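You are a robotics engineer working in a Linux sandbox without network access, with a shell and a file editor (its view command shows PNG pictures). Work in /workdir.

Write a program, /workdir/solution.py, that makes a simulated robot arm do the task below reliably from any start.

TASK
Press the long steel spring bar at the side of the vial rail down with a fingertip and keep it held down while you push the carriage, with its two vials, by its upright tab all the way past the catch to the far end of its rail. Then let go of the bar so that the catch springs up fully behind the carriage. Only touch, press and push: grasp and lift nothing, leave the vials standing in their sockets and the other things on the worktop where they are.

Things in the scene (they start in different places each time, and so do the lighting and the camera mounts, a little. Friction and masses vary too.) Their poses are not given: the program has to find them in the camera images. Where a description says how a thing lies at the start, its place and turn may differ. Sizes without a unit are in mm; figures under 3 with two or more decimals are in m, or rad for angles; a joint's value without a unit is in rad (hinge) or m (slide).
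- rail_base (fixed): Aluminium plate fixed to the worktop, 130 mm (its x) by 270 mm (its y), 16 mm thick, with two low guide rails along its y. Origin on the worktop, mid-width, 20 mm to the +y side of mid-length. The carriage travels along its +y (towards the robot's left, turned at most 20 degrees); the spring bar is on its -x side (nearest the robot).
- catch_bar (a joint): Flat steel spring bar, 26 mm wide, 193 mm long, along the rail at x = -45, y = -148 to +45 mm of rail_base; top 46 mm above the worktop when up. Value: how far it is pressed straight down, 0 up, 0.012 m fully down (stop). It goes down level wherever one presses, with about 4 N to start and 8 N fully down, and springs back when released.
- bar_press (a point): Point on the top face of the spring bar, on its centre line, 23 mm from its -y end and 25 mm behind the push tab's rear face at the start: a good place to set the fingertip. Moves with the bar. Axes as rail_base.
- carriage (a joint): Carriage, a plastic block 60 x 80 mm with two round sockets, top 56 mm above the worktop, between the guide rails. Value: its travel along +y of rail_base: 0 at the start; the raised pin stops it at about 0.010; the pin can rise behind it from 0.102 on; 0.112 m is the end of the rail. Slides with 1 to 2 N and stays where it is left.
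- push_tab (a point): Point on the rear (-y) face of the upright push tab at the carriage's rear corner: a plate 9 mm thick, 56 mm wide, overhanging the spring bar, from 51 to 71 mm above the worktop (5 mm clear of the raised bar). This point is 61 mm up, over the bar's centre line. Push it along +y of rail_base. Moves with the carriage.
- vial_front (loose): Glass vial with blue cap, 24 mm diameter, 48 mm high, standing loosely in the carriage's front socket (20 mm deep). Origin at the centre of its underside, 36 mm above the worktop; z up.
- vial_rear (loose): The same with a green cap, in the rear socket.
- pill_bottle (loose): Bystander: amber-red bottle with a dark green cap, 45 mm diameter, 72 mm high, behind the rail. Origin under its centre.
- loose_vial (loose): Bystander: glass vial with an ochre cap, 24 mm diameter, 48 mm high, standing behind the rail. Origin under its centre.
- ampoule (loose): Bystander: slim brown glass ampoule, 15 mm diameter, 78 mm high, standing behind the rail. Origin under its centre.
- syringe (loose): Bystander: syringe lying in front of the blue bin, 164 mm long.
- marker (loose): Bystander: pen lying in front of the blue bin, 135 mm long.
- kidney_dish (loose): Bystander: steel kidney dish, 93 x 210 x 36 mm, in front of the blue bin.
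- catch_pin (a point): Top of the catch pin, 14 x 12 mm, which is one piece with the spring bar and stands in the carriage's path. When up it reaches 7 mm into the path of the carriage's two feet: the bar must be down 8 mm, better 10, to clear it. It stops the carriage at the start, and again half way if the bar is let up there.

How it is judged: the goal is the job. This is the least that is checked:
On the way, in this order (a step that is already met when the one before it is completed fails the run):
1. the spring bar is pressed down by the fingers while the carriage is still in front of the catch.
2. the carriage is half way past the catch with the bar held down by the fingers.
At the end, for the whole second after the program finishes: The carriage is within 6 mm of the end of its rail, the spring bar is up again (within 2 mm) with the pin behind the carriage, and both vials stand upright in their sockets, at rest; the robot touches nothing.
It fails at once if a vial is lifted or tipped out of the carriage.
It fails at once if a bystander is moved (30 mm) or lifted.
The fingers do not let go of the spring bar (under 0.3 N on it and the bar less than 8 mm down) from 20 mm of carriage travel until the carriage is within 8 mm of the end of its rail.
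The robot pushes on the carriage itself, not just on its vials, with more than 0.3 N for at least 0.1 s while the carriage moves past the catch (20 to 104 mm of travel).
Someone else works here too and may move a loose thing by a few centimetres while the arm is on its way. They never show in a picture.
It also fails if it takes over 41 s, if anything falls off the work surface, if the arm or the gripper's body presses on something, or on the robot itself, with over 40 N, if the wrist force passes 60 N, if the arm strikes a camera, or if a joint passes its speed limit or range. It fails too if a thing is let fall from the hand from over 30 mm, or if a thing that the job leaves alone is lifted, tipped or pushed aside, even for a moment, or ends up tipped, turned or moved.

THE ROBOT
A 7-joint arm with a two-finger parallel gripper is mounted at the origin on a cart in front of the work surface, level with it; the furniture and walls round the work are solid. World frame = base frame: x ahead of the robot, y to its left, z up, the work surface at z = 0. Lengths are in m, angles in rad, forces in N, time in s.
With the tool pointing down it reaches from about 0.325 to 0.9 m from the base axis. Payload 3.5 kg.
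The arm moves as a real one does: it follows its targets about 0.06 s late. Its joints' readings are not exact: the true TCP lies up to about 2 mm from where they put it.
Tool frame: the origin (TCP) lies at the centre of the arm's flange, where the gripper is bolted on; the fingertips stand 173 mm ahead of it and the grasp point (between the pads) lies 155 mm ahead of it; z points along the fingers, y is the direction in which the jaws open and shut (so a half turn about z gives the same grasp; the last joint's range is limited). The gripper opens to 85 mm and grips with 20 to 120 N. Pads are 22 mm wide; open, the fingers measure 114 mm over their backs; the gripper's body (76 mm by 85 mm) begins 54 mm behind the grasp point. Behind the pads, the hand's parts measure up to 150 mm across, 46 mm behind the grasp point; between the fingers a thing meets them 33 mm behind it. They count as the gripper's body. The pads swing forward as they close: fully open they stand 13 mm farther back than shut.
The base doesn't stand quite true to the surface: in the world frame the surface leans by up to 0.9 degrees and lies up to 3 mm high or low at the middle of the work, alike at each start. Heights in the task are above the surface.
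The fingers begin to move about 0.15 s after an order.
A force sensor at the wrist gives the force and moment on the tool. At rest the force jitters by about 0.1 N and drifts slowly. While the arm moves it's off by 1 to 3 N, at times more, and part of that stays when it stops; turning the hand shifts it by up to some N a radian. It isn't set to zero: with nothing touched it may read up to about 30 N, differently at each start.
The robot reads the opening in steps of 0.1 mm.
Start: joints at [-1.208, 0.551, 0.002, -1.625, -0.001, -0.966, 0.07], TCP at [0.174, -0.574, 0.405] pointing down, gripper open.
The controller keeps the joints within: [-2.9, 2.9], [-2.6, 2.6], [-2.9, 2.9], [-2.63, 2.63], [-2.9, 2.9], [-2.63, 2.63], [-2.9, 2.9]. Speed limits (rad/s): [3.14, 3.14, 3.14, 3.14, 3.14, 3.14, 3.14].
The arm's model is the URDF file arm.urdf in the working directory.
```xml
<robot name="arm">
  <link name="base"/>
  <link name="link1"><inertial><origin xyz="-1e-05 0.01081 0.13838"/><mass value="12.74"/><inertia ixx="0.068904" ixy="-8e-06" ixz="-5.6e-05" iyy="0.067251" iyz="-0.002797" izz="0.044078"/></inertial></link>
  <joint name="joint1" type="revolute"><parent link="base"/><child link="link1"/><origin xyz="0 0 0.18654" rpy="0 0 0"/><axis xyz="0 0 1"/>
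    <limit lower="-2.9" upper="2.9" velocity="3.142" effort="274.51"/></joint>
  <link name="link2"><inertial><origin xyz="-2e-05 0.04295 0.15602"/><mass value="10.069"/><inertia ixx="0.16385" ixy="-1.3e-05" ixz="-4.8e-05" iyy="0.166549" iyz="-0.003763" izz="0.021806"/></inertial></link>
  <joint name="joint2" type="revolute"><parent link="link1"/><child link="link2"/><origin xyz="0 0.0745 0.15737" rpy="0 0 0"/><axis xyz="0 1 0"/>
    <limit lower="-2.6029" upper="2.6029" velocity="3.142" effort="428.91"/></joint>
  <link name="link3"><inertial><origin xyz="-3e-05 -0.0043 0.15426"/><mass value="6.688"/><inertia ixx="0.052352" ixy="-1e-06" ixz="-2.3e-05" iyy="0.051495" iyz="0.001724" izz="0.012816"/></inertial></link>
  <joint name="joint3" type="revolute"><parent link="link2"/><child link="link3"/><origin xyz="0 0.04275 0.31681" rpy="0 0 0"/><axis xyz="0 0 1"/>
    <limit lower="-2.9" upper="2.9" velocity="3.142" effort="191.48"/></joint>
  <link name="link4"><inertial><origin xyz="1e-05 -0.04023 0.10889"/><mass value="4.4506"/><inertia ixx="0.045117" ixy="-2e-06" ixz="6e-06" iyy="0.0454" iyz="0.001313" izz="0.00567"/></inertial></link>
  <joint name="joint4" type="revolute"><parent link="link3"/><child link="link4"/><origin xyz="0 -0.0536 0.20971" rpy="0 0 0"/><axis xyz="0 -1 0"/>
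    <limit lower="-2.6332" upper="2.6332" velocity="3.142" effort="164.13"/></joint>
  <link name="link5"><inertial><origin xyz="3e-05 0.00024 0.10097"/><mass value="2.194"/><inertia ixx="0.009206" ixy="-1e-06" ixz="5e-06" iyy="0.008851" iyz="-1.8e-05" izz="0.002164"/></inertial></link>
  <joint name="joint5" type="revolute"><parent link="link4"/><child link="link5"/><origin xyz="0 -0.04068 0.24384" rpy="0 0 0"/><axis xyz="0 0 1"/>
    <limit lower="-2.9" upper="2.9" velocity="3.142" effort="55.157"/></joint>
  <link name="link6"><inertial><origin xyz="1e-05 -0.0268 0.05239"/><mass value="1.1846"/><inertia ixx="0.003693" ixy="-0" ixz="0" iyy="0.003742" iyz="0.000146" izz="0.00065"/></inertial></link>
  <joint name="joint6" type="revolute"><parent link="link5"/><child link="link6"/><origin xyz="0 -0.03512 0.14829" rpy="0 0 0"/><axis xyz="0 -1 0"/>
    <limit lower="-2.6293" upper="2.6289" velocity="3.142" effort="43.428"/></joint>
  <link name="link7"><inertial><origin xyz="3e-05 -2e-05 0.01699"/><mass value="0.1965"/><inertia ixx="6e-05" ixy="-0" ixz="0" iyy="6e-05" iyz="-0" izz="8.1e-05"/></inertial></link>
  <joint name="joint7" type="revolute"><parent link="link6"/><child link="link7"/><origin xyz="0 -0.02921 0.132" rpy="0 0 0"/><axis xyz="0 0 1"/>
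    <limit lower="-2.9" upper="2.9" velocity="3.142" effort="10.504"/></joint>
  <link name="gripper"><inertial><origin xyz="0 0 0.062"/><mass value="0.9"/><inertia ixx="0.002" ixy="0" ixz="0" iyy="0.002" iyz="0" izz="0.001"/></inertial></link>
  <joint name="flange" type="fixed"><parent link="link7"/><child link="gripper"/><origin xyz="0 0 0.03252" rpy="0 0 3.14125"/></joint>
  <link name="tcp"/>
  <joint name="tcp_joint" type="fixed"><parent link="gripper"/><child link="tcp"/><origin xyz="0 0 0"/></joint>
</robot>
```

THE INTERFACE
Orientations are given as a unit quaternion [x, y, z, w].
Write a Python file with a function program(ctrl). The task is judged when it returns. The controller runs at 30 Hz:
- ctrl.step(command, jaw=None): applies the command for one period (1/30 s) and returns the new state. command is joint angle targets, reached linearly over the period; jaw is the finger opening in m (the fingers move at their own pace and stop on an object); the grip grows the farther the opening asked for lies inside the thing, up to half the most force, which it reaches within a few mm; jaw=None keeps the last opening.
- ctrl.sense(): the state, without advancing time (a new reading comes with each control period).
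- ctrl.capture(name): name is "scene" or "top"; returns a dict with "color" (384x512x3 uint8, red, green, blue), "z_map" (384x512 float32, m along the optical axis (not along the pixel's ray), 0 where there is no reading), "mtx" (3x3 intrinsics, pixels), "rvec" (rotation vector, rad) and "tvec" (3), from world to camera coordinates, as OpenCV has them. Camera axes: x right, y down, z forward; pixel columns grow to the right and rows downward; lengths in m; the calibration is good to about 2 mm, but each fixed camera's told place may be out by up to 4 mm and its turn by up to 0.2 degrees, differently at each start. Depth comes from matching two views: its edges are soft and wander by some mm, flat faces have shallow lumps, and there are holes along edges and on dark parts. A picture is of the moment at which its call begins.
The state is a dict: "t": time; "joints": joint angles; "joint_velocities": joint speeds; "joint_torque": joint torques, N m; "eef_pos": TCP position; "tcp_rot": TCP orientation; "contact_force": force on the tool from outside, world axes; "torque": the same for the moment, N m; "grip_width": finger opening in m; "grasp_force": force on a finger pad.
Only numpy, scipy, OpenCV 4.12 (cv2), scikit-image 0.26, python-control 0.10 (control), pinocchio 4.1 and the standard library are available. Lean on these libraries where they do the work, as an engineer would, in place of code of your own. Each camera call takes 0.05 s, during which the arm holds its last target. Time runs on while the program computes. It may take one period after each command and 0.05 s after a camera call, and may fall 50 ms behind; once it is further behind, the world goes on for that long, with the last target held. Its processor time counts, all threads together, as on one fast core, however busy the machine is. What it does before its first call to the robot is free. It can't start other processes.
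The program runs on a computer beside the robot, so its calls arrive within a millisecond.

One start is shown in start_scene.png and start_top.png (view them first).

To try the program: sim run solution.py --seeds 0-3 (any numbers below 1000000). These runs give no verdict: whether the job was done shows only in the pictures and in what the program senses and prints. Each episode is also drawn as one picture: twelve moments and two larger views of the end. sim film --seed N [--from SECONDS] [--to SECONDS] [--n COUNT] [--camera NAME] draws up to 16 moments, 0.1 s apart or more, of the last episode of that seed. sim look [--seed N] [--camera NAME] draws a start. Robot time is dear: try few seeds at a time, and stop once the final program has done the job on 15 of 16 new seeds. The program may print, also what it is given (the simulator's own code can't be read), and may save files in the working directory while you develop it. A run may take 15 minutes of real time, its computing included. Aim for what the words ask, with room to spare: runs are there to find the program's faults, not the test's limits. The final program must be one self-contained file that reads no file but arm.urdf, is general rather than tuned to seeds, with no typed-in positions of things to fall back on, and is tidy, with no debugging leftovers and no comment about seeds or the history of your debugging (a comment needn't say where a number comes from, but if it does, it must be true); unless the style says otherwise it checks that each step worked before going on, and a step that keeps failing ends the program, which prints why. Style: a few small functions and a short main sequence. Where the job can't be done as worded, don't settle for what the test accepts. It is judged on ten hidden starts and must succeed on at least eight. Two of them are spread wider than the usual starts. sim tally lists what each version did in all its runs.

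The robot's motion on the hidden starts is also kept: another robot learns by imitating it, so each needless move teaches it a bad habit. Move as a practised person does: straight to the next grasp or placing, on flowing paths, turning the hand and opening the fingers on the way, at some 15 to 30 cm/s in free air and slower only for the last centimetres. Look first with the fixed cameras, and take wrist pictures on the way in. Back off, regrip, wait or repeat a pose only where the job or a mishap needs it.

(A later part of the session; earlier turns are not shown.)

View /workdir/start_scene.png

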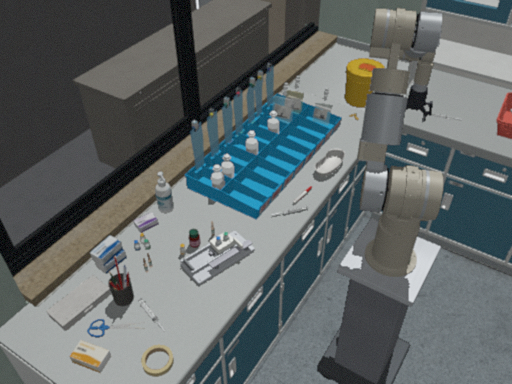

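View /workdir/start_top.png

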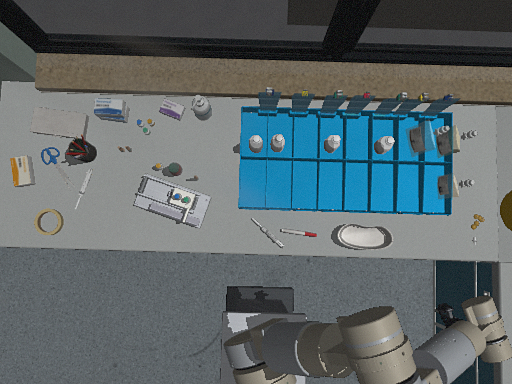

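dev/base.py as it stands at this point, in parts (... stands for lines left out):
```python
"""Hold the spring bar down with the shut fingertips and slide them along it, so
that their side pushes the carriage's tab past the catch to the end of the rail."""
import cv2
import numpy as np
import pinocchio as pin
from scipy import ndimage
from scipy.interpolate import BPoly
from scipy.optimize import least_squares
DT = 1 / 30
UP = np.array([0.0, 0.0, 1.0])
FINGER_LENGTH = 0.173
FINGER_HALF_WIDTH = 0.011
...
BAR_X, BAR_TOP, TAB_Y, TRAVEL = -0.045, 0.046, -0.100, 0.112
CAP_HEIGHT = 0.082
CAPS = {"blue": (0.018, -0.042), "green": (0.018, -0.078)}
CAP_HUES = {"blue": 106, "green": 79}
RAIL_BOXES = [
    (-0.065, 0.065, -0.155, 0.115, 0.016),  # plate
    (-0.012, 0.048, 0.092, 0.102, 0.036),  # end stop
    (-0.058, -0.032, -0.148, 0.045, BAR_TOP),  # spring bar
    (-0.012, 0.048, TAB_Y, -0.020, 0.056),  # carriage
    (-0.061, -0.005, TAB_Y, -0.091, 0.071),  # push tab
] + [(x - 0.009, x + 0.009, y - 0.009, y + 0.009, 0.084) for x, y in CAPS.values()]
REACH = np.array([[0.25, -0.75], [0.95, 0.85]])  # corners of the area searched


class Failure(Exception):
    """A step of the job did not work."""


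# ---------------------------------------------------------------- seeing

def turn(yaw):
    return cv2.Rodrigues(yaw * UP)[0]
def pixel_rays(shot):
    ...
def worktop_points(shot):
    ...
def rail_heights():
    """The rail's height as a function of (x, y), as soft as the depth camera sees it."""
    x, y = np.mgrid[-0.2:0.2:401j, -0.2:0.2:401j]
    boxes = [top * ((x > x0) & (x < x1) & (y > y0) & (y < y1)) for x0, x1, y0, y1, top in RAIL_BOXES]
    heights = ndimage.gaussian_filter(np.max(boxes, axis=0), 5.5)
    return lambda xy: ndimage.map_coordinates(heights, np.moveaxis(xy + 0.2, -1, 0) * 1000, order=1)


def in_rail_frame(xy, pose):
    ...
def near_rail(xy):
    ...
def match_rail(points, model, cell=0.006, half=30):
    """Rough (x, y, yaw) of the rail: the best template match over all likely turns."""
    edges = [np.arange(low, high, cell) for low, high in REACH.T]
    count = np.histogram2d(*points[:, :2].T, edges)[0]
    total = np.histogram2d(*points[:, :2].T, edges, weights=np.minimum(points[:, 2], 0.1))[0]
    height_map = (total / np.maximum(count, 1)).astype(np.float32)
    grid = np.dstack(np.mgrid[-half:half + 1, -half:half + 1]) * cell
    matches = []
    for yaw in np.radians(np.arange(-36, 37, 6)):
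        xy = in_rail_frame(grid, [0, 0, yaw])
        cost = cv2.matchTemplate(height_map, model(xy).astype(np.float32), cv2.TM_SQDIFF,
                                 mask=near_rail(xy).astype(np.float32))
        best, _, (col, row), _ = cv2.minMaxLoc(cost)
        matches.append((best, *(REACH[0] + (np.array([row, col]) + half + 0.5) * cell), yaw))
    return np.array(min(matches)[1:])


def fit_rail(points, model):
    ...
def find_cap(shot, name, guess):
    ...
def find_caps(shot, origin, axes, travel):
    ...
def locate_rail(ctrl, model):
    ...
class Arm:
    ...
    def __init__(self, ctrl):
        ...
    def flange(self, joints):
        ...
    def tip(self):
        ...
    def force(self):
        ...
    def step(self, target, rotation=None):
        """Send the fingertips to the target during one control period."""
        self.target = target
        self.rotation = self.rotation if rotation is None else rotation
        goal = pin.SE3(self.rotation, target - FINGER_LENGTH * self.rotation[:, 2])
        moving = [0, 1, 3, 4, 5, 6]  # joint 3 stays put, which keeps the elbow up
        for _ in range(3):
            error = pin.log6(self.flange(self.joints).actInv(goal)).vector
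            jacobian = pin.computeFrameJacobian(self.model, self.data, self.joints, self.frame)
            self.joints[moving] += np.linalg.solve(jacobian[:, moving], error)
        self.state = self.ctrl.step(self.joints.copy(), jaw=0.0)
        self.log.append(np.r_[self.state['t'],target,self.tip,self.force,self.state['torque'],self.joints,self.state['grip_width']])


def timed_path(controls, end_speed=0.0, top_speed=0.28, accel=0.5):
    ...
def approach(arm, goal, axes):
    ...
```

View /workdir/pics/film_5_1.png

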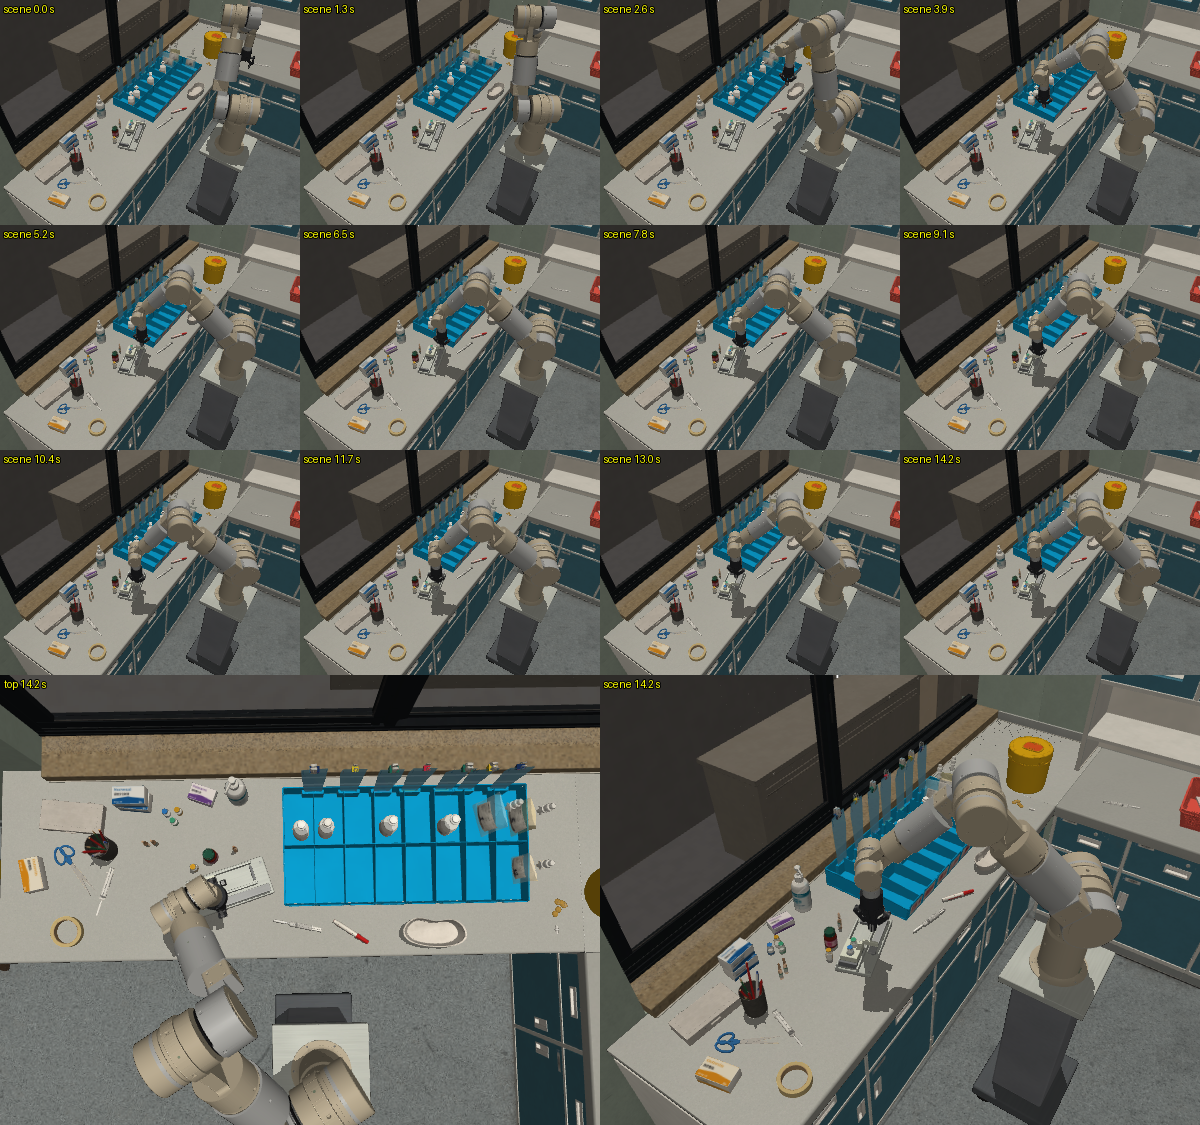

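```bash
cd /workdir; cat > solution.py <<'E'
"""Hold the spring bar down with the shut fingertips and slide them along it, so
that their side pushes the carriage's tab past the catch to the end of the rail."""
import cv2
import numpy as np
import pinocchio as pin
from scipy import ndimage
from scipy.interpolate import BPoly
from scipy.optimize import least_squares

DT = 1 / 30
UP = np.array([0.0, 0.0, 1.0])
FINGER_LENGTH, FINGER_HALF_WIDTH = 0.173, 0.011
SEARCH_AREA = np.array([[0.25, -0.75], [0.95, 0.85]])  # two corners of the worktop within reach

# The rail in its own frame, with the carriage at the start.
BAR_X, BAR_TOP, BAR_STROKE = -0.045, 0.046, 0.012
TAB_Y, TAB_TOP, TRAVEL = -0.100, 0.071, 0.112
CAP_HEIGHT = 0.082
CAPS = [(0.018, -0.042, 106), (0.018, -0.078, 79)]  # x, y and OpenCV hue: blue, green
RAIL_BOXES = [  # x0, x1, y0, y1, top
    (-0.065, 0.065, -0.155, 0.115, 0.016),  # plate
    (-0.012, 0.048, 0.092, 0.102, 0.036),  # end stop
    (-0.058, -0.032, -0.148, 0.045, BAR_TOP),  # spring bar
    (-0.012, 0.048, TAB_Y, -0.020, 0.056),  # carriage
    (-0.061, -0.005, TAB_Y, -0.091, TAB_TOP),  # push tab
] + [(x - 0.009, x + 0.009, y - 0.009, y + 0.009, 0.084) for x, y, _ in CAPS]

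# Where the fingertips go, in the same frame.
HOVER = np.array([BAR_X, TAB_Y - 0.030, TAB_TOP + 0.010])
PUSH_END_Y = TAB_Y + TRAVEL - FINGER_HALF_WIDTH
DESCENT_SPEED = 0.08
BOTTOM_FORCE = 12.0  # more than the bar's spring gives, so the bar is on its stop
MAX_PUSH_FORCE = 28.0


class Failure(Exception):
    """A step of the job did not work."""


def turn(yaw):
    return pin.exp3(yaw * UP)


def ease(share):
    share = np.clip(share, 0, 1)
    return share**2 * (3 - 2 * share)


# ---------------------------------------------------------------- seeing

def pixel_rays(shot, mask):
    """The camera's place and, for each masked pixel, the world step per metre of depth."""
    rotation = cv2.Rodrigues(shot["rvec"])[0]
    v, u = np.nonzero(mask)
    rays = np.c_[u, v, np.ones_like(u)] @ (np.linalg.inv(shot["mtx"]).T @ rotation)
    return -rotation.T @ shot["tvec"], rays


def worktop_points(shot):
    """Points within reach as (x, y, height above the worktop), and the worktop's slope."""
    seen = shot["z_map"] > 0
    eye, rays = pixel_rays(shot, seen)
    points = eye + rays * shot["z_map"][seen, None]
    inside = ((points[:, :2] > SEARCH_AREA[0]) & (points[:, :2] < SEARCH_AREA[1])).all(axis=1)
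    points = points[inside & (points[:, 2] > -0.04)]
    rows = np.c_[points[:, :2], np.ones(len(points))]
    plane = np.zeros(3)
    for band in (0.025, 0.012, 0.008, 0.008):
        flat = abs(points[:, 2] - rows @ plane) < band
        plane = np.linalg.lstsq(rows[flat], points[flat, 2], rcond=None)[0]
    points[:, 2] -= rows @ plane
    return points, plane[:2]


def rail_heights():
    """The rail's height as a function of (x, y), as soft as the depth camera sees it."""
    x, y = np.mgrid[-0.2:0.2:401j, -0.2:0.2:401j]
    boxes = [top * ((x > x0) & (x < x1) & (y > y0) & (y < y1)) for x0, x1, y0, y1, top in RAIL_BOXES]
    heights = ndimage.gaussian_filter(np.max(boxes, axis=0), 5.5)
    return lambda xy: ndimage.map_coordinates(heights, np.moveaxis(xy + 0.2, -1, 0) * 1000, order=1)


def in_rail_frame(xy, pose):
    return (xy - pose[:2]) @ turn(pose[2])[:2, :2]


def near_rail(xy):
    return (abs(xy[..., 0]) < 0.078) & (abs(xy[..., 1] + 0.02) < 0.148)


def match_rail(points, model, cell=0.006, half=30):
    """Rough (x, y, yaw) of the rail: the best template match over all likely turns."""
    edges = [np.arange(low, high, cell) for low, high in SEARCH_AREA.T]
    count = np.histogram2d(*points[:, :2].T, edges)[0]
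    total = np.histogram2d(*points[:, :2].T, edges, weights=np.minimum(points[:, 2], 0.1))[0]
    height_map = (total / np.maximum(count, 1)).astype(np.float32)
    grid = np.dstack(np.mgrid[-half:half + 1, -half:half + 1]) * cell
    matches = []
    for yaw in np.radians(np.arange(-36, 37, 6)):
        xy = in_rail_frame(grid, [0, 0, yaw])
        cost = cv2.matchTemplate(height_map, model(xy).astype(np.float32), cv2.TM_SQDIFF,
                                 mask=near_rail(xy).astype(np.float32))
        best, _, (col, row), _ = cv2.minMaxLoc(cost)
        matches.append((best, *(SEARCH_AREA[0] + (np.array([row, col]) + half + 0.5) * cell), yaw))
    return np.array(min(matches)[1:])


def fit_rail(points, model):
    """The rail's (x, y, yaw) and the mean height error left by the fit."""
    pose = match_rail(points, model)
    points = points[near_rail(in_rail_frame(points[:, :2], pose))]
    fit = least_squares(lambda p: model(in_rail_frame(points[:, :2], p)) + p[3] - points[:, 2],
                        [*pose, 0], loss="soft_l1", f_scale=0.004, x_scale=[1, 1, 10, 1], ftol=1e-4)
    return fit.x[:3], np.mean(abs(fit.fun))


def cap_offsets(shot, rail, travel=0.0):
    """For each vial cap seen, how far it is from where the rail's pose and the travel put it."""
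    hue, saturation, value = cv2.split(cv2.cvtColor(shot["color"], cv2.COLOR_RGB2HSV).astype(np.float32))
    vividness = saturation * value / 255 - 25
    offsets = []
    for x, y, cap_hue in CAPS:
        expected = rail.act(np.array([x, y + travel, CAP_HEIGHT]))
        coloured = (abs(hue - cap_hue) < 9) & (vividness > 0)
        eye, rays = pixel_rays(shot, coloured)
        offset = eye + rays * (expected[2] - eye[2]) / rays[:, 2:] - expected
        height = eye[2] + rays[:, 2] * shot["z_map"][coloured]
        cap = (np.linalg.norm(offset, axis=1) < 0.035) & (height > expected[2] - 0.04)
        if cap.sum() >= 3:
            offsets.append(np.average(offset[cap], axis=0, weights=vividness[coloured][cap]))
    return offsets


def locate_rail(ctrl, model):
    """The rail's pose: its shape from above, then its place from the caps in both cameras."""
    for _ in range(3):
        tops = [ctrl.capture("top") for _ in range(3)]
        clouds, slopes = zip(*map(worktop_points, tops))
        (x, y, yaw), misfit = fit_rail(np.vstack(clouds), model)
        slope_x, slope_y = np.mean(slopes, axis=0)
        rail = pin.SE3(pin.exp3(np.array([slope_y, -slope_x, 0])) @ turn(yaw), np.array([x, y, 0]))
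        from_top = cap_offsets(tops[0], rail)
        if misfit < 0.009 and from_top:
            # The cameras' mounting errors are independent; the slanting view is the less exact.
            from_side = cap_offsets(ctrl.capture("scene"), rail) or from_top
            shift = 0.6 * np.mean(from_top, axis=0) + 0.4 * np.mean(from_side, axis=0)
            return pin.SE3(rail.rotation, rail.translation + shift)
    raise Failure("the top camera shows no rail with the carriage at its start")


# ---------------------------------------------------------------- moving

class Arm:
    """Moves the shut fingertips and feels the force on them, all in the rail's frame."""

    def __init__(self, ctrl, model, rail):
        self.ctrl, self.model, self.rail = ctrl, model, rail
        self.data, self.frame = model.createData(), model.getFrameId("tcp")
        self.state = ctrl.sense()
        self.joints = np.array(self.state["joints"])
        self.rotation = self.flange(self.joints).rotation.copy()
        self.target = self.tip
        self.force_zero = np.zeros(3)

    def flange(self, joints):
        pin.framesForwardKinematics(self.model, self.data, joints)
        return self.rail.actInv(self.data.oMf[self.frame])

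    @property
    def tip(self):
        return self.flange(np.array(self.state["joints"])).act(FINGER_LENGTH * UP)

    @property
    def force(self):
        return self.state["contact_force"] @ self.rail.rotation - self.force_zero

    def step(self, target):
        """Send the fingertips to the target during one control period."""
        self.target = target
        goal = pin.SE3(self.rotation, target - FINGER_LENGTH * self.rotation[:, 2])
        moving = [0, 1, 3, 4, 5, 6]  # joint 3 stays put, which keeps the elbow up
        for _ in range(3):
            error = pin.log6(self.flange(self.joints).actInv(goal)).vector
            jacobian = pin.computeFrameJacobian(self.model, self.data, self.joints, self.frame)
            self.joints[moving] += np.linalg.solve(jacobian[:, moving], error)
        if np.linalg.norm(error) > 1e-3 or (abs(self.joints) > self.model.upperPositionLimit - 0.02).any():
            raise Failure("the path leaves the arm's reach")
        self.state = self.ctrl.step(self.joints.copy(), jaw=0.0)

    def glide(self, controls, speeds, ramp, swing=0.0):
        """Follow a Bezier curve at the (first, top, last) speeds, turning the hand by the swing.
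        Returns the fingertips' height and the force on them for each period."""
        first, top, last = speeds
        points = BPoly(np.array([self.target, *controls])[:, None], [0, 1])(np.linspace(0, 1, 400))
        along = np.r_[0, np.cumsum(np.linalg.norm(np.diff(points, axis=0), axis=1))]
        duration = max(ramp, (along[-1] + ramp * (top - (first + last) / 2)) / top)
        t = np.arange(DT / 2, duration, DT)
        done = np.cumsum(first + (top - first) * ease(t / ramp) + (last - top) * ease((t - duration) / ramp + 1))
        rotation, heights, forces = self.rotation, [], []
        for share in done / done[-1]:
            self.rotation = turn(swing * ease(share / 0.9)) @ rotation
            self.step(np.array([np.interp(share * along[-1], along, axis) for axis in points.T]))
            heights.append(self.tip[2])
            forces.append(self.force)
        return np.array(heights), np.array(forces)


# ---------------------------------------------------------------- the job

def approach(arm):
    """Sweep over to just above the bar, shutting the jaws and turning them across the rail."""
    start, above = arm.target, np.r_[HOVER[:2], arm.target[2]]
    middle = arm.rail.act((start + above) / 2)
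    middle[:2] *= max(1, 0.48 / np.linalg.norm(middle[:2]))  # keep clear of the arm's base
    swing = -np.arctan(arm.rotation[1, 1] / arm.rotation[0, 1])
    (x0, y0, _), (x1, y1, _) = arm.rail.act(start), arm.rail.act(np.array([BAR_X, PUSH_END_Y, 0]))
    last_joint = arm.joints[6] + np.arctan2(y1, x1) - np.arctan2(y0, x0) - swing
    if abs(last_joint) > 2.8:
        swing += np.copysign(np.pi, last_joint)
    _, forces = arm.glide([arm.rail.actInv(middle), above, HOVER + 0.07 * UP, HOVER],
                          (0, 0.28, DESCENT_SPEED), 0.9, swing)
    arm.force_zero = np.median(forces[-8:], axis=0)
    if arm.state["grip_width"] > 0.003:
        raise Failure("the fingers did not shut")


def feel_down(arm):
    """Lower the fingertips, ever slower, onto something firm; returns their height there."""
    while arm.force[2] < BOTTOM_FORCE and arm.target[2] > BAR_TOP - BAR_STROKE - 0.012:
        speed = np.interp(arm.target[2] - BAR_TOP, [-0.008, 0.002, 0.025], [0.012, 0.03, DESCENT_SPEED])
        arm.step(arm.target - speed * DT * UP)
    return arm.tip[2]


def press_bar(arm):
    """Press the bar to its stop. After landing on the tab or beside the bar, try close by."""
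    hover, sidesteps = HOVER.copy(), [-0.015, 0.015]
    for _ in range(3):
        error = feel_down(arm) - (BAR_TOP - BAR_STROKE)
        if abs(error) < 0.009 and arm.force[2] >= BOTTOM_FORCE:
            return
        if error > 0:
            hover[1] -= 0.012
        elif sidesteps:
            hover[0] = BAR_X + sidesteps.pop()
        arm.glide([np.r_[arm.target[:2], hover[2] + 0.02], hover + 0.02 * UP, hover], (0, 0.12, 0.03), 0.3)
    raise Failure("the fingertips did not find the spring bar")


def slide_until_stopped(arm):
    """Slide along the bar, just off its stop, until the carriage will go no farther."""
    target, places, loads = np.r_[arm.target[:2], arm.tip[2] + 0.0006], [], []
    while target[1] < PUSH_END_Y + 0.035:
        speed = np.interp(PUSH_END_Y - arm.tip[1], [0.012, 0.045], [0.02, 0.09])
        target = target + [0, speed * ease((len(places) + 1) * DT / 0.4) * DT, 0]
        arm.step(target)
        places.append(arm.tip[1])
        loads.append(-arm.force[1])
        stalled = len(places) > 20 and places[-1] - places[-5] < 0.0005
        if loads[-1] > MAX_PUSH_FORCE or (stalled and loads[-1] > np.median(loads) + 4):
            return True
    return False


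def push_carriage(arm):
    """Push the carriage to the end. If it jams before, ease off and press the bar home again."""
    for _ in range(3):
        if not slide_until_stopped(arm):
            raise Failure("the fingers met no end stop, so they have missed the tab")
        short = PUSH_END_Y - arm.tip[1]
        if short < 0.02:
            return
        arm.glide([arm.tip - [0, 0.006, 0]], (0, 0.06, 0), 0.2)
        feel_down(arm)
    raise Failure(f"the carriage jams about {short * 1000:.0f} mm before the end")


def release_bar(arm):
    """Take the load off the tab and rise clear; returns whether the bar followed the fingers up."""
    low = arm.tip
    back = low - [0, 0.007, 0]
    heights, forces = arm.glide([back, back, back, back + 0.024 * UP], (0, 0.05, 0.05), 0.15)
    arm.glide([back + 0.075 * UP], (0.05, 0.15, 0), 0.35)
    rise = heights - low[2]
    # A pin trapped under the carriage would hold the bar within 5 mm of its stop.
    on_bar, in_air = forces[(rise > 0.0045) & (rise < 0.010), 2], forces[rise > 0.013, 2]
    return np.median(on_bar) - np.median(in_air) > 1.2


def check_vials(ctrl, rail, before):
    """Both caps must have moved by the rail's whole length."""
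    for _ in range(3):
        after = cap_offsets(ctrl.capture("scene"), rail, TRAVEL)
        if len(after) == len(CAPS) and np.linalg.norm(after - before, axis=1).max() < 0.006:
            return
    raise Failure("the scene camera does not show both vials at the end of the rail")


def program(ctrl):
    arm_model, rail_model = pin.buildModelFromUrdf("arm.urdf"), rail_heights()
    try:
        rail, side_offset = locate_rail(ctrl, rail_model)
        arm = Arm(ctrl, arm_model, rail)
        approach(arm)
        press_bar(arm)
        push_carriage(arm)
        if not release_bar(arm):
            raise Failure("the bar was not felt to spring back up")
        check_vials(ctrl, rail, side_offset)
        print("Done: the carriage is at the end of its rail and the catch is up.")
    except Failure as failure:
        print(f"Stopped: {failure}.")
E
python3 - <<'E'
s=open('solution.py').read()
s=s.replace('''            return pin.SE3(rail.rotation, rail.translation + shift)''','''            return pin.SE3(rail.rotation, rail.translation + shift), np.mean(from_side, axis=0) - shift''')
s=s.replace('''    """The rail's pose: its shape from above, then its place from the caps in both cameras."""''','''    """The rail's pose, from its shape seen from above and the caps seen by both cameras.
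    Also returns how far off that pose the scene camera sees the caps."""''')
s=s.replace("def check_vials(ctrl, rail, before):","def check_vials(ctrl, rail, side_offset):").replace("after - before","after - side_offset")
open('solution.py','w').write(s)
E
cat > dev/wrap.py <<'E'
# builds dev/traced.py = solution + tracing
import sys
s=open('solution.py').read()+'''
_L=[];_P=program;_S=Arm.step;_ph=['']
def _step(self,t):
    _S(self,t);_L.append((_ph[0],np.r_[self.state['t'],t*1e3,self.tip*1e3,self.force,self.joints]))
Arm.step=_step
def _w(n):
    f=globals()[n]
    def g(*a):
        _ph[0]=n;return f(*a)
    globals()[n]=g
for _n in ['approach','press_bar','push_carriage','release_bar']:_w(_n)
_C=cap_offsets;_offs=[]
def cap_offsets(*a):
    r=_C(*a);_offs.append(np.round(np.array(r).reshape(-1,3)[:,:2]*1e3,1).tolist());return r
_LR=locate_rail;_r=[]
def locate_rail(*a):
    r,o=_LR(*a);_r.append(r)
    d=r.rotation@np.array(ERR)
    return pin.SE3(r.rotation,r.translation+d),o-d
def program(ctrl):
    import pickle
    _P(ctrl);r=_r[0];np.set_printoptions(precision=1,suppress=True,linewidth=200)
    g=lambda n:np.array([v for p,v in _L if p==n])
    A,P,U,R=map(g,['approach','press_bar','push_carriage','release_bar'])
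    nm='%d'%(r.translation[0]*1e4);pickle.dump(_L,open('/workdir/dev/tr_'+nm+'.pkl','wb'))
    print(nm,r.translation[:2]*1e3,'yaw %.1f'%np.degrees(np.arctan2(r.rotation[1,0],r.rotation[0,0])),'caps',_offs)
    rise=R[:,6]-U[-1,6]
    print('bottom %.1f  z over bottom %.1f..%.1f end y %.1f  Fy med %.1f last %.1f Fz %.1f..%.1f q7 %.2f spring %.1f relFz min %.1f'%(P[-1,6],U[8:,6].min()-P[-1,6],U[8:,6].max()-P[-1,6],U[-1,5],np.median(U[:,8]),U[-1,8],U[8:,9].min(),U[8:,9].max(),U[-1,-1],np.median(R[(rise>4.5)&(rise<10),9])-np.median(R[(rise>13)&(rise<21),9]),R[:,9].min()))
ERR=%s
'''.replace('%s\n',(sys.argv[1] if len(sys.argv)>1 else '[0.,0,0]')+'\n')
open('dev/traced.py','w').write(s)
E
python3 dev/wrap.py; sim run dev/traced.py --seeds 0-3
```

```text
seed 0: stopped at 10.78 s: the program stopped with an error, or used up its computing time (10.78 s, 0.08 s of it while the program computed)
  peaks (forces smoothed over 0.04 s; joint_speed as a share of its limit): {'wrist_N': 45.78, 'joint_speed': 0.33}
  printed:
    Traceback (most recent call last):
      File "/workdir/dev/traced.py", line 340, in program
        rise=R[:,6]-U[-1,6]
             ~^^^^^
    IndexError: too many indices for array: array is 1-dimensional, but 2 were indexed
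    Stopped: the carriage jams about 32 mm before the end.
    5088 [508.9 357.8] yaw -19.6 caps [[[0.0, -0.5], [-0.1, -0.6]], [[-13.8, 1.9], [-13.0, 2.4]]]
seed 1: ran (11.11 s, 0.09 s of it while the program computed)
  peaks (forces smoothed over 0.04 s; joint_speed as a share of its limit): {'wrist_N': 16.75, 'joint_speed': 0.2}
  printed:
    Done: the carriage is at the end of its rail and the catch is up.
    6031 [603.2 318. ] yaw 17.1 caps [[[0.2, -0.6], [-0.1, 0.1]], [[2.5, 1.0], [3.1, 1.8]], [[0.0, -1.0], [1.3, -0.5]]]
    bottom 32.0  z over bottom 1.0..1.2 end y -5.7  Fy med -8.1 last -13.8 Fz 4.4..8.3 q7 1.83 spring 5.4 relFz min -1.7
seed 2: ran (11.32 s, 0.07 s of it while the program computed)
  peaks (forces smoothed over 0.04 s; joint_speed as a share of its limit): {'wrist_N': 39.09, 'joint_speed': 0.31}
  printed:
    Done: the carriage is at the end of its rail and the catch is up.
    5663 [566.4 397.9] yaw -16.8 caps [[[0.7, 1.1], [1.7, 0.8]], [[-6.3, 10.1], [-5.7, 9.9]], [[-5.7, 4.7], [-7.1, 5.4]]]
    bottom 33.5  z over bottom -0.1..0.7 end y -6.5  Fy med -18.4 last -28.4 Fz 6.9..23.4 q7 2.60 spring 5.5 relFz min -1.2
seed 3: ran (11.68 s)
  peaks (forces smoothed over 0.04 s; joint_speed as a share of its limit): {'wrist_N': 26.9, 'joint_speed': 0.25}
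  printed:
    Done: the carriage is at the end of its rail and the catch is up.
    5480 [548.  371.1] yaw 3.6 caps [[[-0.3, -0.3], [-0.6, -0.2]], [[5.0, 1.8], [5.2, 1.6]], [[3.9, 0.5], [4.2, -0.1]]]
    bottom 32.6  z over bottom 0.8..1.1 end y 4.9  Fy med -11.8 last -19.9 Fz 6.6..15.7 q7 2.23 spring 4.7 relFz min -1.1
seed 0 drawn, picture: /workdir/pics/film_9_0.png
seed 1 drawn, picture: /workdir/pics/film_9_1.png
seed 2 drawn, picture: /workdir/pics/film_9_2.png
seed 3 drawn, picture: /workdir/pics/film_9_3.png
4 run
```

```bash
cd /workdir; cat > dev/tr.py <<'E'
import pickle,sys,numpy as np
np.set_printoptions(linewidth=200,suppress=True,precision=1)
L=[l for l in pickle.load(open('dev/tr_%s.pkl'%sys.argv[1],'rb')) if l[0]!='approach']
for p,r in L[int(sys.argv[3]) if len(sys.argv)>3 else 0::int(sys.argv[2])]: print(p[:4],'%.2f'%r[0],r[1:4],r[4:7],r[7:10])
E
python3 dev/tr.py 5088 2 20; echo; python3 dev/tr.py 5663 3 20; echo;  python3 dev/tr.py 5480 3 20
```

View /workdir/pics/film_9_0.png

```text
pres 5.08 [ -45.  -130.    44.2] [ -44.9 -129.8   45.6] [-1.1  0.1  3.2]
pres 5.15 [ -45.  -130.    42.7] [ -45.  -129.8   44.1] [-1.9 -0.5  3.6]
pres 5.22 [ -45.  -130.    41.4] [ -45.  -129.9   42.7] [-1.1 -0.2  4.9]
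pres 5.28 [ -45.  -130.    40.2] [ -45.  -129.9   41.4] [-1.2 -0.   5. ]
pres 5.35 [ -45.  -130.    39.2] [ -45.  -129.9   40.2] [-1.7  0.5  5.7]
pres 5.42 [ -45.  -130.    38.3] [ -45.  -129.9   39.1] [-2.   0.5  5.5]
pres 5.48 [ -45.  -130.    37.4] [ -45.  -129.9   38.3] [-1.9 -0.   6.2]
pres 5.55 [ -45.  -130.    36.6] [ -45.  -129.9   37.5] [-2.   0.3  6.9]
pres 5.62 [ -45.  -130.    35.8] [ -45.  -129.9   36.7] [-2.4  0.3  6.9]
pres 5.68 [ -45. -130.   35.] [ -45.  -129.9   35.9] [-2.   0.4  7.3]
pres 5.75 [ -45.  -130.    34.2] [ -45.  -129.9   35.2] [-2.  -0.   7.4]
pres 5.82 [ -45.  -130.    33.4] [ -45.  -129.9   34.4] [-2.2  0.2  7.6]
push 5.88 [ -45.  -129.9   34.6] [ -44.9 -130.    33.9] [-3.9 -0.2 17.2]
push 5.95 [ -45.  -129.2   34.6] [ -45.  -129.9   34.2] [-2.   0.5  8.6]
push 6.02 [ -45.  -127.3   34.6] [ -45.  -129.9   34.5] [-2.3 -0.2  7.5]
push 6.08 [ -45.  -124.    34.6] [ -45.1 -129.8   34.6] [-1.1 -4.3  7.1]
push 6.15 [ -45.  -119.2   34.6] [ -45.1 -128.9   34.6] [-0.8 -8.1  7.6]
push 6.22 [ -45.  -113.5   34.6] [ -45.  -124.2   34.5] [ 0.  -9.1  7.8]
push 6.28 [ -45.  -107.5   34.6] [ -44.8 -117.9   34.5] [-1.5 -7.7  7.6]
push 6.35 [ -45.  -101.5   34.6] [ -44.8 -112.1   34.4] [-0.5 -9.3  8.9]
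push 6.42 [-45.  -95.5  34.6] [ -44.8 -106.7   34.4] [-1.6 -9.3  8.6]
push 6.48 [-45.  -89.5  34.6] [ -44.8 -101.    34.3] [ -0.3 -11.   10. ]
push 6.55 [-45.  -83.5  34.6] [-44.9 -95.7  34.3] [ -0.6 -12.9  11.3]
push 6.62 [-45.  -77.5  34.6] [-44.9 -90.6  34.3] [ -0.8 -12.3  12.7]
push 6.68 [-45.  -71.5  34.6] [-44.9 -85.5  34.3] [  0.9 -14.   14.6]
push 6.75 [-45.  -65.5  34.6] [-44.9 -80.5  34.3] [  0.1 -16.7  16.2]
push 6.82 [-45.  -59.5  34.6] [-44.9 -75.6  34.3] [ -0.4 -18.   17.1]
push 6.88 [-45.  -53.5  34.6] [-45.  -71.   34.3] [ -0.5 -19.5  20.2]
push 6.95 [-45.  -47.5  34.6] [-45.  -66.4  34.2] [ -0.6 -23.1  22.4]
push 7.02 [-45.  -41.5  34.6] [-45.  -61.6  34.2] [ -0.9 -25.   24.2]
push 7.08 [-45.  -35.5  34.6] [-45.  -57.1  34.2] [ -1.9 -25.7  24.8]
push 7.15 [-45.  -32.5  34.6] [-45.  -52.8  34.2] [ -1.4 -28.9  28.8]
push 7.22 [-45.  -33.6  34.6] [-44.9 -51.   34.1] [ -1.5 -30.7  35.6]
push 7.28 [-45.  -36.5  34.6] [-44.8 -51.1  34.1] [ -2.9 -26.6  35.6]
push 7.35 [-45.  -40.5  34.5] [-44.8 -51.2  34.1] [ -3.4 -19.9  28.2]
push 7.42 [-45.  -44.5  34.5] [-44.8 -51.3  34.2] [ -4.8 -12.5  20.9]
push 7.48 [-45.  -48.5  34.4] [-44.8 -51.4  34.2] [-5.  -5.5 17. ]
push 7.55 [-45.  -52.5  34.3] [-44.7 -51.5  34.2] [-4.7  0.7 13.3]
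push 7.62 [-45.  -56.5  34.3] [-44.7 -51.7  34.3] [-5.7  7.   9.8]
push 7.68 [-45.  -59.6  34.2] [-44.3 -53.1  34.4] [-2.9  7.8  7.5]
push 7.75 [-45.  -60.8  34.2] [-43.5 -56.7  34.5] [-1.9  7.   7.6]
push 7.82 [-45.  -60.9  33.8] [-43.4 -57.5  34.6] [-0.7  7.5  7.3]
push 7.88 [-45.  -60.9  33. ] [-43.4 -57.5  34.4] [-0.8  6.4  7.9]
push 7.95 [-45.  -60.8  34.8] [-43.4 -57.5  34.2] [-2.6  5.5 16.6]
push 8.02 [-45.  -60.1  34.8] [-43.4 -57.5  34.5] [-0.6  6.6  7. ]
push 8.08 [-45.  -58.2  34.8] [-43.4 -57.5  35.2] [-1.   5.5  7.5]
push 8.15 [-45.  -54.8  34.8] [-43.4 -57.4  35.2] [-0.   1.   7.1]
push 8.22 [-45.  -50.1  34.8] [-43.5 -57.2  35. ] [ 2.2 -5.8  7.6]
push 8.28 [-45.  -44.4  34.8] [-43.7 -55.4  34.5] [ 0.9 -7.9  7.2]
push 8.35 [-45.  -38.4  34.8] [-44.2 -51.1  34.3] [  0.9 -13.6  12.4]
push 8.42 [-45.  -32.4  34.8] [-44.4 -48.   34.2] [  0.4 -19.   19. ]
push 8.48 [-45.  -26.4  34.8] [-44.4 -44.9  34.2] [ -1.2 -21.7  21.3]
push 8.55 [-45.  -20.4  34.8] [-44.4 -40.9  34.2] [ -1.1 -24.   21.4]
push 8.62 [-45.  -15.1  34.8] [-44.4 -36.2  34.2] [  0.8 -28.9  25.5]
push 8.68 [-44.9 -15.4  34.8] [-44.3 -32.3  34.1] [  0.2 -31.6  33.3]
push 8.75 [-44.9 -17.4  34.8] [-44.2 -32.5  34.2] [ -3.2 -25.2  29.5]
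push 8.82 [-44.8 -21.1  34.7] [-44.3 -32.5  34.2] [ -1.2 -22.2  25.8]
push 8.88 [-44.8 -25.1  34.6] [-44.2 -32.7  34.2] [ -5.2 -13.6  22.8]
push 8.95 [-44.7 -29.1  34.5] [-44.2 -32.8  34.2] [-4.8 -7.9 17.7]
push 9.02 [-44.6 -33.1  34.4] [-44.1 -32.9  34.2] [-4.7 -1.2 14.2]
push 9.08 [-44.5 -37.1  34.3] [-44.1 -33.   34.3] [-5.5  4.7 10.7]
push 9.15 [-44.4 -40.4  34.3] [-43.9 -33.9  34.4] [-2.2  8.4  7.7]
push 9.22 [-44.4 -42.   34.2] [-43.1 -37.4  34.5] [-1.7  6.2  7. ]
push 9.28 [-44.4 -42.2  34.2] [-42.9 -39.   34.5] [-1.1  7.3  7.7]
push 9.35 [-44.4 -42.2  33.4] [-42.9 -38.9  34.5] [-0.2  6.3  7.7]
push 9.42 [-44.4 -42.2  32.6] [-42.9 -38.9  34.2] [-2.4  5.7 15.2]
push 9.48 [-44.4 -41.9  34.8] [-42.9 -38.9  34.2] [-1.4  5.6 12.6]
push 9.55 [-44.4 -40.8  34.8] [-42.9 -38.9  34.8] [-1.2  6.1  7.3]
push 9.62 [-44.4 -38.5  34.8] [-42.9 -38.9  35.1] [-0.5  3.8  7.6]
push 9.68 [-44.4 -34.9  34.8] [-43.  -38.8  35. ] [ 1.  -1.5  7.6]
push 9.75 [-44.4 -30.3  34.8] [-43.  -38.6  34.7] [ 2.4 -8.1  7.4]
push 9.82 [-44.4 -25.1  34.8] [-43.2 -37.1  34.3] [  2.2 -13.3  13.7]
push 9.88 [-44.4 -20.2  34.8] [-43.3 -34.4  34.2] [ -0.4 -15.8  16.3]
push 9.95 [-44.4 -15.6  34.8] [-43.3 -33.1  34.2] [ -0.7 -21.   18.9]
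push 10.02 [-44.4 -11.2  34.8] [-43.3 -31.3  34.2] [  2.1 -28.8  24.4]
push 10.08 [-44.4 -11.6  34.8] [-43.2 -28.9  34.1] [  0.3 -30.7  33.7]
push 10.15 [-44.3 -13.6  34.7] [-43.2 -28.7  34.2] [ -2.  -25.5  27.4]
push 10.22 [-44.1 -17.2  34.7] [-43.2 -28.8  34.2] [ -0.7 -22.2  25.6]
push 10.28 [-44.  -21.2  34.6] [-43.1 -28.9  34.2] [ -4.2 -14.   22.6]
push 10.35 [-43.8 -25.2  34.5] [-43.1 -29.   34.2] [-3.4 -8.  17.5]
push 10.42 [-43.6 -29.2  34.4] [-43.1 -29.2  34.2] [-4.2 -1.  14.4]
push 10.48 [-43.5 -33.2  34.3] [-43.  -29.3  34.3] [-4.5  5.4 10.8]
push 10.55 [-43.4 -36.1  34.2] [-42.9 -30.   34.3] [-2.4  8.4  7.9]
push 10.62 [-43.3 -37.2  34.2] [-42.1 -33.2  34.4] [-1.3  6.5  7.6]
push 10.68 [-43.3 -37.3  33.8] [-41.9 -34.3  34.4] [-0.8  6.8  7.8]
push 10.75 [-43.3 -37.3  33. ] [-41.9 -34.3  34.3] [-0.9  5.5  8.9]

pres 5.23 [ -45.  -130.    44.2] [ -44.8 -130.    45.6] [ 0.3 -0.5  3. ]
pres 5.33 [ -45. -130.   42.] [ -44.8 -130.    43.5] [-0.  -0.9  3.8]
pres 5.43 [ -45.  -130.    40.2] [ -44.8 -130.    41.5] [-0.5 -0.7  5.3]
pres 5.53 [ -45.  -130.    38.7] [ -44.9 -130.    39.7] [-0.9 -1.1  5.6]
pres 5.63 [ -45.  -130.    37.4] [ -44.9 -130.    38.3] [-0.5 -1.1  6.1]
pres 5.73 [ -45.  -130.    36.2] [ -44.9 -130.    37.2] [-0.1 -1.4  6.6]
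pres 5.83 [ -45. -130.   35.] [ -44.9 -130.    36. ] [-0.5 -1.2  7.1]
pres 5.93 [ -45.  -130.    33.8] [ -44.9 -130.    34.9] [-0.8 -1.9  7.1]
pres 6.03 [ -45.  -130.    32.6] [ -44.9 -130.1   33.7] [-1.2 -1.1  9.9]
push 6.13 [ -45.  -129.7   34.1] [ -44.9 -130.1   33.5] [-1.9 -1.9 15.7]
push 6.23 [ -45.  -127.3   34.1] [ -45.  -130.    34.1] [ 0.5 -3.   7.5]
push 6.33 [ -45.  -121.8   34.1] [ -45.  -129.7   34.3] [ 1.3 -8.5  7.2]
push 6.43 [ -45.  -113.5   34.1] [ -44.9 -123.3   34.1] [ 1.2 -7.9  6.9]
push 6.53 [ -45.  -104.5   34.1] [ -45.  -114.8   34. ] [  2.7 -10.4   9.2]
push 6.63 [-45.  -95.5  34.1] [ -45.  -105.7   33.9] [  0.2 -10.6   8.9]
push 6.73 [-45.  -86.5  34.1] [-45.1 -96.8  33.8] [ 1.7 -8.9  8.5]
push 6.83 [-45.  -77.5  34.1] [-45.1 -88.2  33.7] [  1.4 -10.3  10.3]
push 6.93 [-45.  -68.5  34.1] [-45.2 -80.1  33.7] [  0.4 -12.   12.3]
push 7.03 [-45.  -59.5  34.1] [-45.2 -72.3  33.7] [ -0.5 -13.5  13. ]
push 7.13 [-45.  -50.5  34.1] [-45.2 -64.6  33.6] [  0.4 -15.5  14.7]
push 7.23 [-45.  -41.5  34.1] [-45.2 -57.   33.6] [ -1.2 -18.3  16.9]
push 7.33 [-45.  -32.5  34.1] [-45.  -49.3  33.6] [ -1.7 -20.1  18.2]
push 7.43 [-45.  -23.5  34.1] [-44.9 -41.1  33.5] [ -0.8 -22.8  20.6]
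push 7.53 [-45.  -15.7  34.1] [-44.7 -33.   33.5] [ -0.3 -23.8  22.2]
push 7.63 [-45.   -9.5  34.1] [-44.6 -26.8  33.5] [ -0.3 -25.7  23.2]
push 7.73 [-45.   -4.5  34.1] [-44.4 -21.8  33.5] [ -0.9 -26.   22.1]
push 7.83 [-45.   -0.6  34.1] [-44.3 -17.1  33.4] [ -0.8 -25.9  21.1]
push 7.93 [-45.    2.4  34.1] [-44.2 -13.3  33.4] [ -1.2 -24.2  20.3]
push 8.03 [-45.    4.6  34.1] [-44.1 -10.4  33.4] [ -1.3 -22.4  19.9]
push 8.13 [-45.    6.6  34.1] [-44.   -7.9  33.4] [ -1.4 -21.2  19.3]
push 8.23 [-45.    8.6  34.1] [-43.9  -6.5  33.4] [ -1.3 -24.2  23.1]
push 8.33 [-45.   10.6  34.1] [-44.   -6.5  33.4] [ -1.5 -28.4  23.4]
rele 8.43 [-44.9   9.2  34.1] [-44.   -6.5  33.4] [ -2.2 -30.   25.5]
rele 8.53 [-44.7   4.4  33.9] [-43.9  -6.5  33.4] [ -1.3 -23.2  25.2]
rele 8.63 [-44.5  -0.5  33.8] [-43.9  -6.6  33.4] [ -1.9 -13.1  18.2]
rele 8.73 [-44.3  -5.4  33.7] [-43.9  -6.7  33.4] [-1.1 -5.  13.2]
rele 8.83 [-44.1 -10.3  34.1] [-43.8  -6.9  33.5] [-0.8  2.6  8.6]
rele 8.93 [-44.  -13.1  37.7] [-43.9  -8.2  34.7] [0.7 6.8 6. ]
rele 9.03 [-44.  -13.4  42.7] [-43.6 -10.7  39.2] [0.1 4.2 5. ]
rele 9.13 [-44.  -13.5  47.6] [-43.8 -11.4  44.2] [2.4 2.5 2.8]
rele 9.23 [-44.  -13.5  52.5] [-45.2 -15.3  48.1] [ 0.5 -0.9 -0.8]
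rele 9.33 [-44.  -13.5  57.4] [-44.8 -15.1  53.4] [ 1.2 -0.6  0.3]
rele 9.43 [-44.  -13.5  63.1] [-44.3 -14.6  59.1] [1.6 0.5 0.8]
rele 9.53 [-44.  -13.5  72.1] [-44.3 -14.6  65.9] [ 1.3 -0.8 -0.8]
rele 9.63 [-44.  -13.5  85. ] [-44.2 -14.7  76.8] [ 1.2 -1.7 -1. ]
rele 9.73 [-44.  -13.5  98.3] [-43.7 -13.9  92.1] [ 1.8 -1.6 -0.2]
rele 9.83 [-44.  -13.5 106.2] [-42.9 -12.6 105.5] [ 1.5 -0.4  0.6]
rele 9.93 [-44.  -13.5 108.4] [-43.2 -12.5 110.3] [ 0.9 -1.   0.4]

pres 5.03 [ -45.  -130.    44.2] [ -44.8 -130.    45.5] [-0.6 -0.1 -0.1]
pres 5.13 [ -45. -130.   42.] [ -44.8 -130.    43.5] [-1.2 -0.2  4.2]
pres 5.23 [ -45.  -130.    40.2] [ -44.8 -130.    41.5] [-2.  -0.2  4.8]
pres 5.33 [ -45.  -130.    38.7] [ -44.8 -130.    39.7] [-1.8  0.5  5.5]
pres 5.43 [ -45.  -130.    37.4] [ -44.8 -130.    38.3] [-1.9  0.2  6.2]
pres 5.53 [ -45.  -130.    36.2] [ -44.8 -130.    37.1] [-1.9  0.2  6.2]
pres 5.63 [ -45. -130.   35.] [ -44.8 -130.    36. ] [-1.9 -0.1  6.8]
pres 5.73 [ -45.  -130.    33.8] [ -44.8 -130.    34.8] [-2.2  0.   7.7]
pres 5.83 [ -45.  -130.    32.6] [ -44.9 -130.    33.6] [-2.1 -0.1  7.5]
pres 5.93 [ -45.  -130.    31.4] [ -44.8 -130.1   32.6] [-3.4  0.5 14.3]
push 6.03 [ -45.  -129.2   33.2] [ -44.8 -130.    32.9] [-2.8  0.2  8.6]
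push 6.13 [ -45.  -125.8   33.2] [ -45.  -129.9   33.2] [-0.7 -4.3  7.5]
push 6.23 [ -45.  -119.2   33.2] [ -44.9 -128.1   33.7] [-1.8 -8.1  7.7]
push 6.33 [ -45.  -110.5   33.2] [ -44.9 -119.9   33.6] [-1.3 -6.9  6.6]
push 6.43 [ -45.  -101.5   33.2] [ -44.9 -110.7   33.5] [-0.4 -7.6  7. ]
push 6.53 [-45.  -92.5  33.2] [ -45.  -102.2   33.5] [-1.6 -8.9  8. ]
push 6.63 [-45.  -83.5  33.2] [-44.9 -93.2  33.5] [ 0.4 -7.9  9.3]
push 6.73 [-45.  -74.5  33.2] [-44.9 -84.3  33.5] [-0.1 -8.7  9.7]
push 6.83 [-45.  -65.5  33.2] [-44.8 -75.3  33.5] [-1.  -8.9  8.8]
push 6.93 [-45.  -56.5  33.2] [-44.8 -66.4  33.5] [-0.1 -9.4  9.2]
push 7.03 [-45.  -47.5  33.2] [-44.8 -57.5  33.4] [ -0.1 -10.    9.2]
push 7.13 [-45.  -38.5  33.2] [-44.7 -48.5  33.4] [ 0.9 -9.4  8. ]
push 7.23 [-45.  -29.6  33.2] [-44.7 -40.   33.4] [  0.5 -10.9  10.4]
push 7.33 [-45.  -22.   33.2] [-44.7 -31.8  33.4] [ -1.1 -11.8  12.1]
push 7.43 [-45.  -16.1  33.2] [-44.6 -25.6  33.5] [ -0.  -12.   11.6]
push 7.53 [-45.  -11.4  33.2] [-44.6 -20.6  33.5] [  0.6 -12.7  12.4]
push 7.63 [-45.   -7.6  33.2] [-44.6 -16.6  33.5] [ -0.2 -12.4  13. ]
push 7.73 [-45.   -4.7  33.2] [-44.6 -13.5  33.5] [ -0.3 -13.4  13.5]
push 7.83 [-45.   -2.3  33.2] [-44.6 -11.   33.5] [ -0.4 -13.7  13.3]
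push 7.93 [-45.   -0.3  33.2] [-44.6  -9.1  33.5] [ -0.8 -13.1  13.7]
push 8.03 [-45.    1.7  33.2] [-44.6  -7.2  33.5] [ -0.8 -13.6  13.6]
push 8.13 [-45.    3.7  33.2] [-44.5  -5.3  33.5] [ -1.1 -13.9  13.7]
push 8.23 [-45.    5.7  33.2] [-44.5  -3.4  33.5] [ -1.  -13.6  13.8]
push 8.33 [-45.    7.7  33.2] [-44.5  -1.5  33.5] [ -0.5 -14.   13.9]
push 8.43 [-45.    9.7  33.2] [-44.5   0.4  33.5] [ -0.6 -14.5  14.4]
push 8.53 [-45.   11.7  33.2] [-44.5   2.3  33.6] [ -0.8 -14.3  14.1]
push 8.63 [-45.   13.7  33.2] [-44.5   4.1  33.6] [ -0.8 -14.1  14.3]
push 8.73 [-45.   15.7  33.2] [-44.5   4.9  33.6] [ -0.9 -17.4  14.1]
rele 8.83 [-45.   17.   33.2] [-44.5   4.9  33.6] [ -1.1 -21.   16.6]
rele 8.93 [-44.9  14.1  33.3] [-44.5   4.9  33.6] [ -1.3 -20.   17.8]
rele 9.03 [-44.8   9.1  33.4] [-44.4   4.8  33.5] [-3.3 -8.  16.8]
rele 9.13 [-44.7   4.2  33.6] [-44.4   4.6  33.6] [-3.6 -0.  13. ]
rele 9.23 [-44.6  -0.6  34.7] [-44.4   4.4  33.6] [-3.5  8.   8.3]
rele 9.33 [-44.5  -2.   39.4] [-44.1   1.1  35.6] [-2.2  4.9  6.3]
rele 9.43 [-44.5  -2.1  44.3] [-44.    0.1  40.8] [-0.6  3.3  5.3]
rele 9.53 [-44.5  -2.1  49.3] [-44.4  -0.9  45.8] [1.  2.2 2.4]
rele 9.63 [-44.5  -2.1  54.3] [-46.1  -3.1  50.1] [-1.1  0.2  0.6]
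rele 9.73 [-44.5  -2.1  59.3] [-45.4  -2.8  55.7] [-0.6 -0.6  0.9]
rele 9.83 [-44.5  -2.1  65.8] [-45.   -2.8  61.5] [-0.9 -0.4  0.3]
rele 9.93 [-44.5  -2.1  76.2] [-45.3  -3.   69.2] [-1.6 -0.8  0.6]
rele 10.03 [-44.5  -2.1  90. ] [-45.1  -2.9  81.8] [-1.4  1.1 -0.7]
rele 10.13 [-44.5  -2.1 101.8] [-44.   -2.1  97.4] [-1.4  0.3  1.2]
rele 10.23 [-44.5  -2.1 107.6] [-43.2  -1.4 108.2] [-0.7 -1.1  1.4]
rele 10.33 [-44.5  -2.1 108.6] [-43.8  -1.8 110.4] [-1.1 -0.6  0.9]
```

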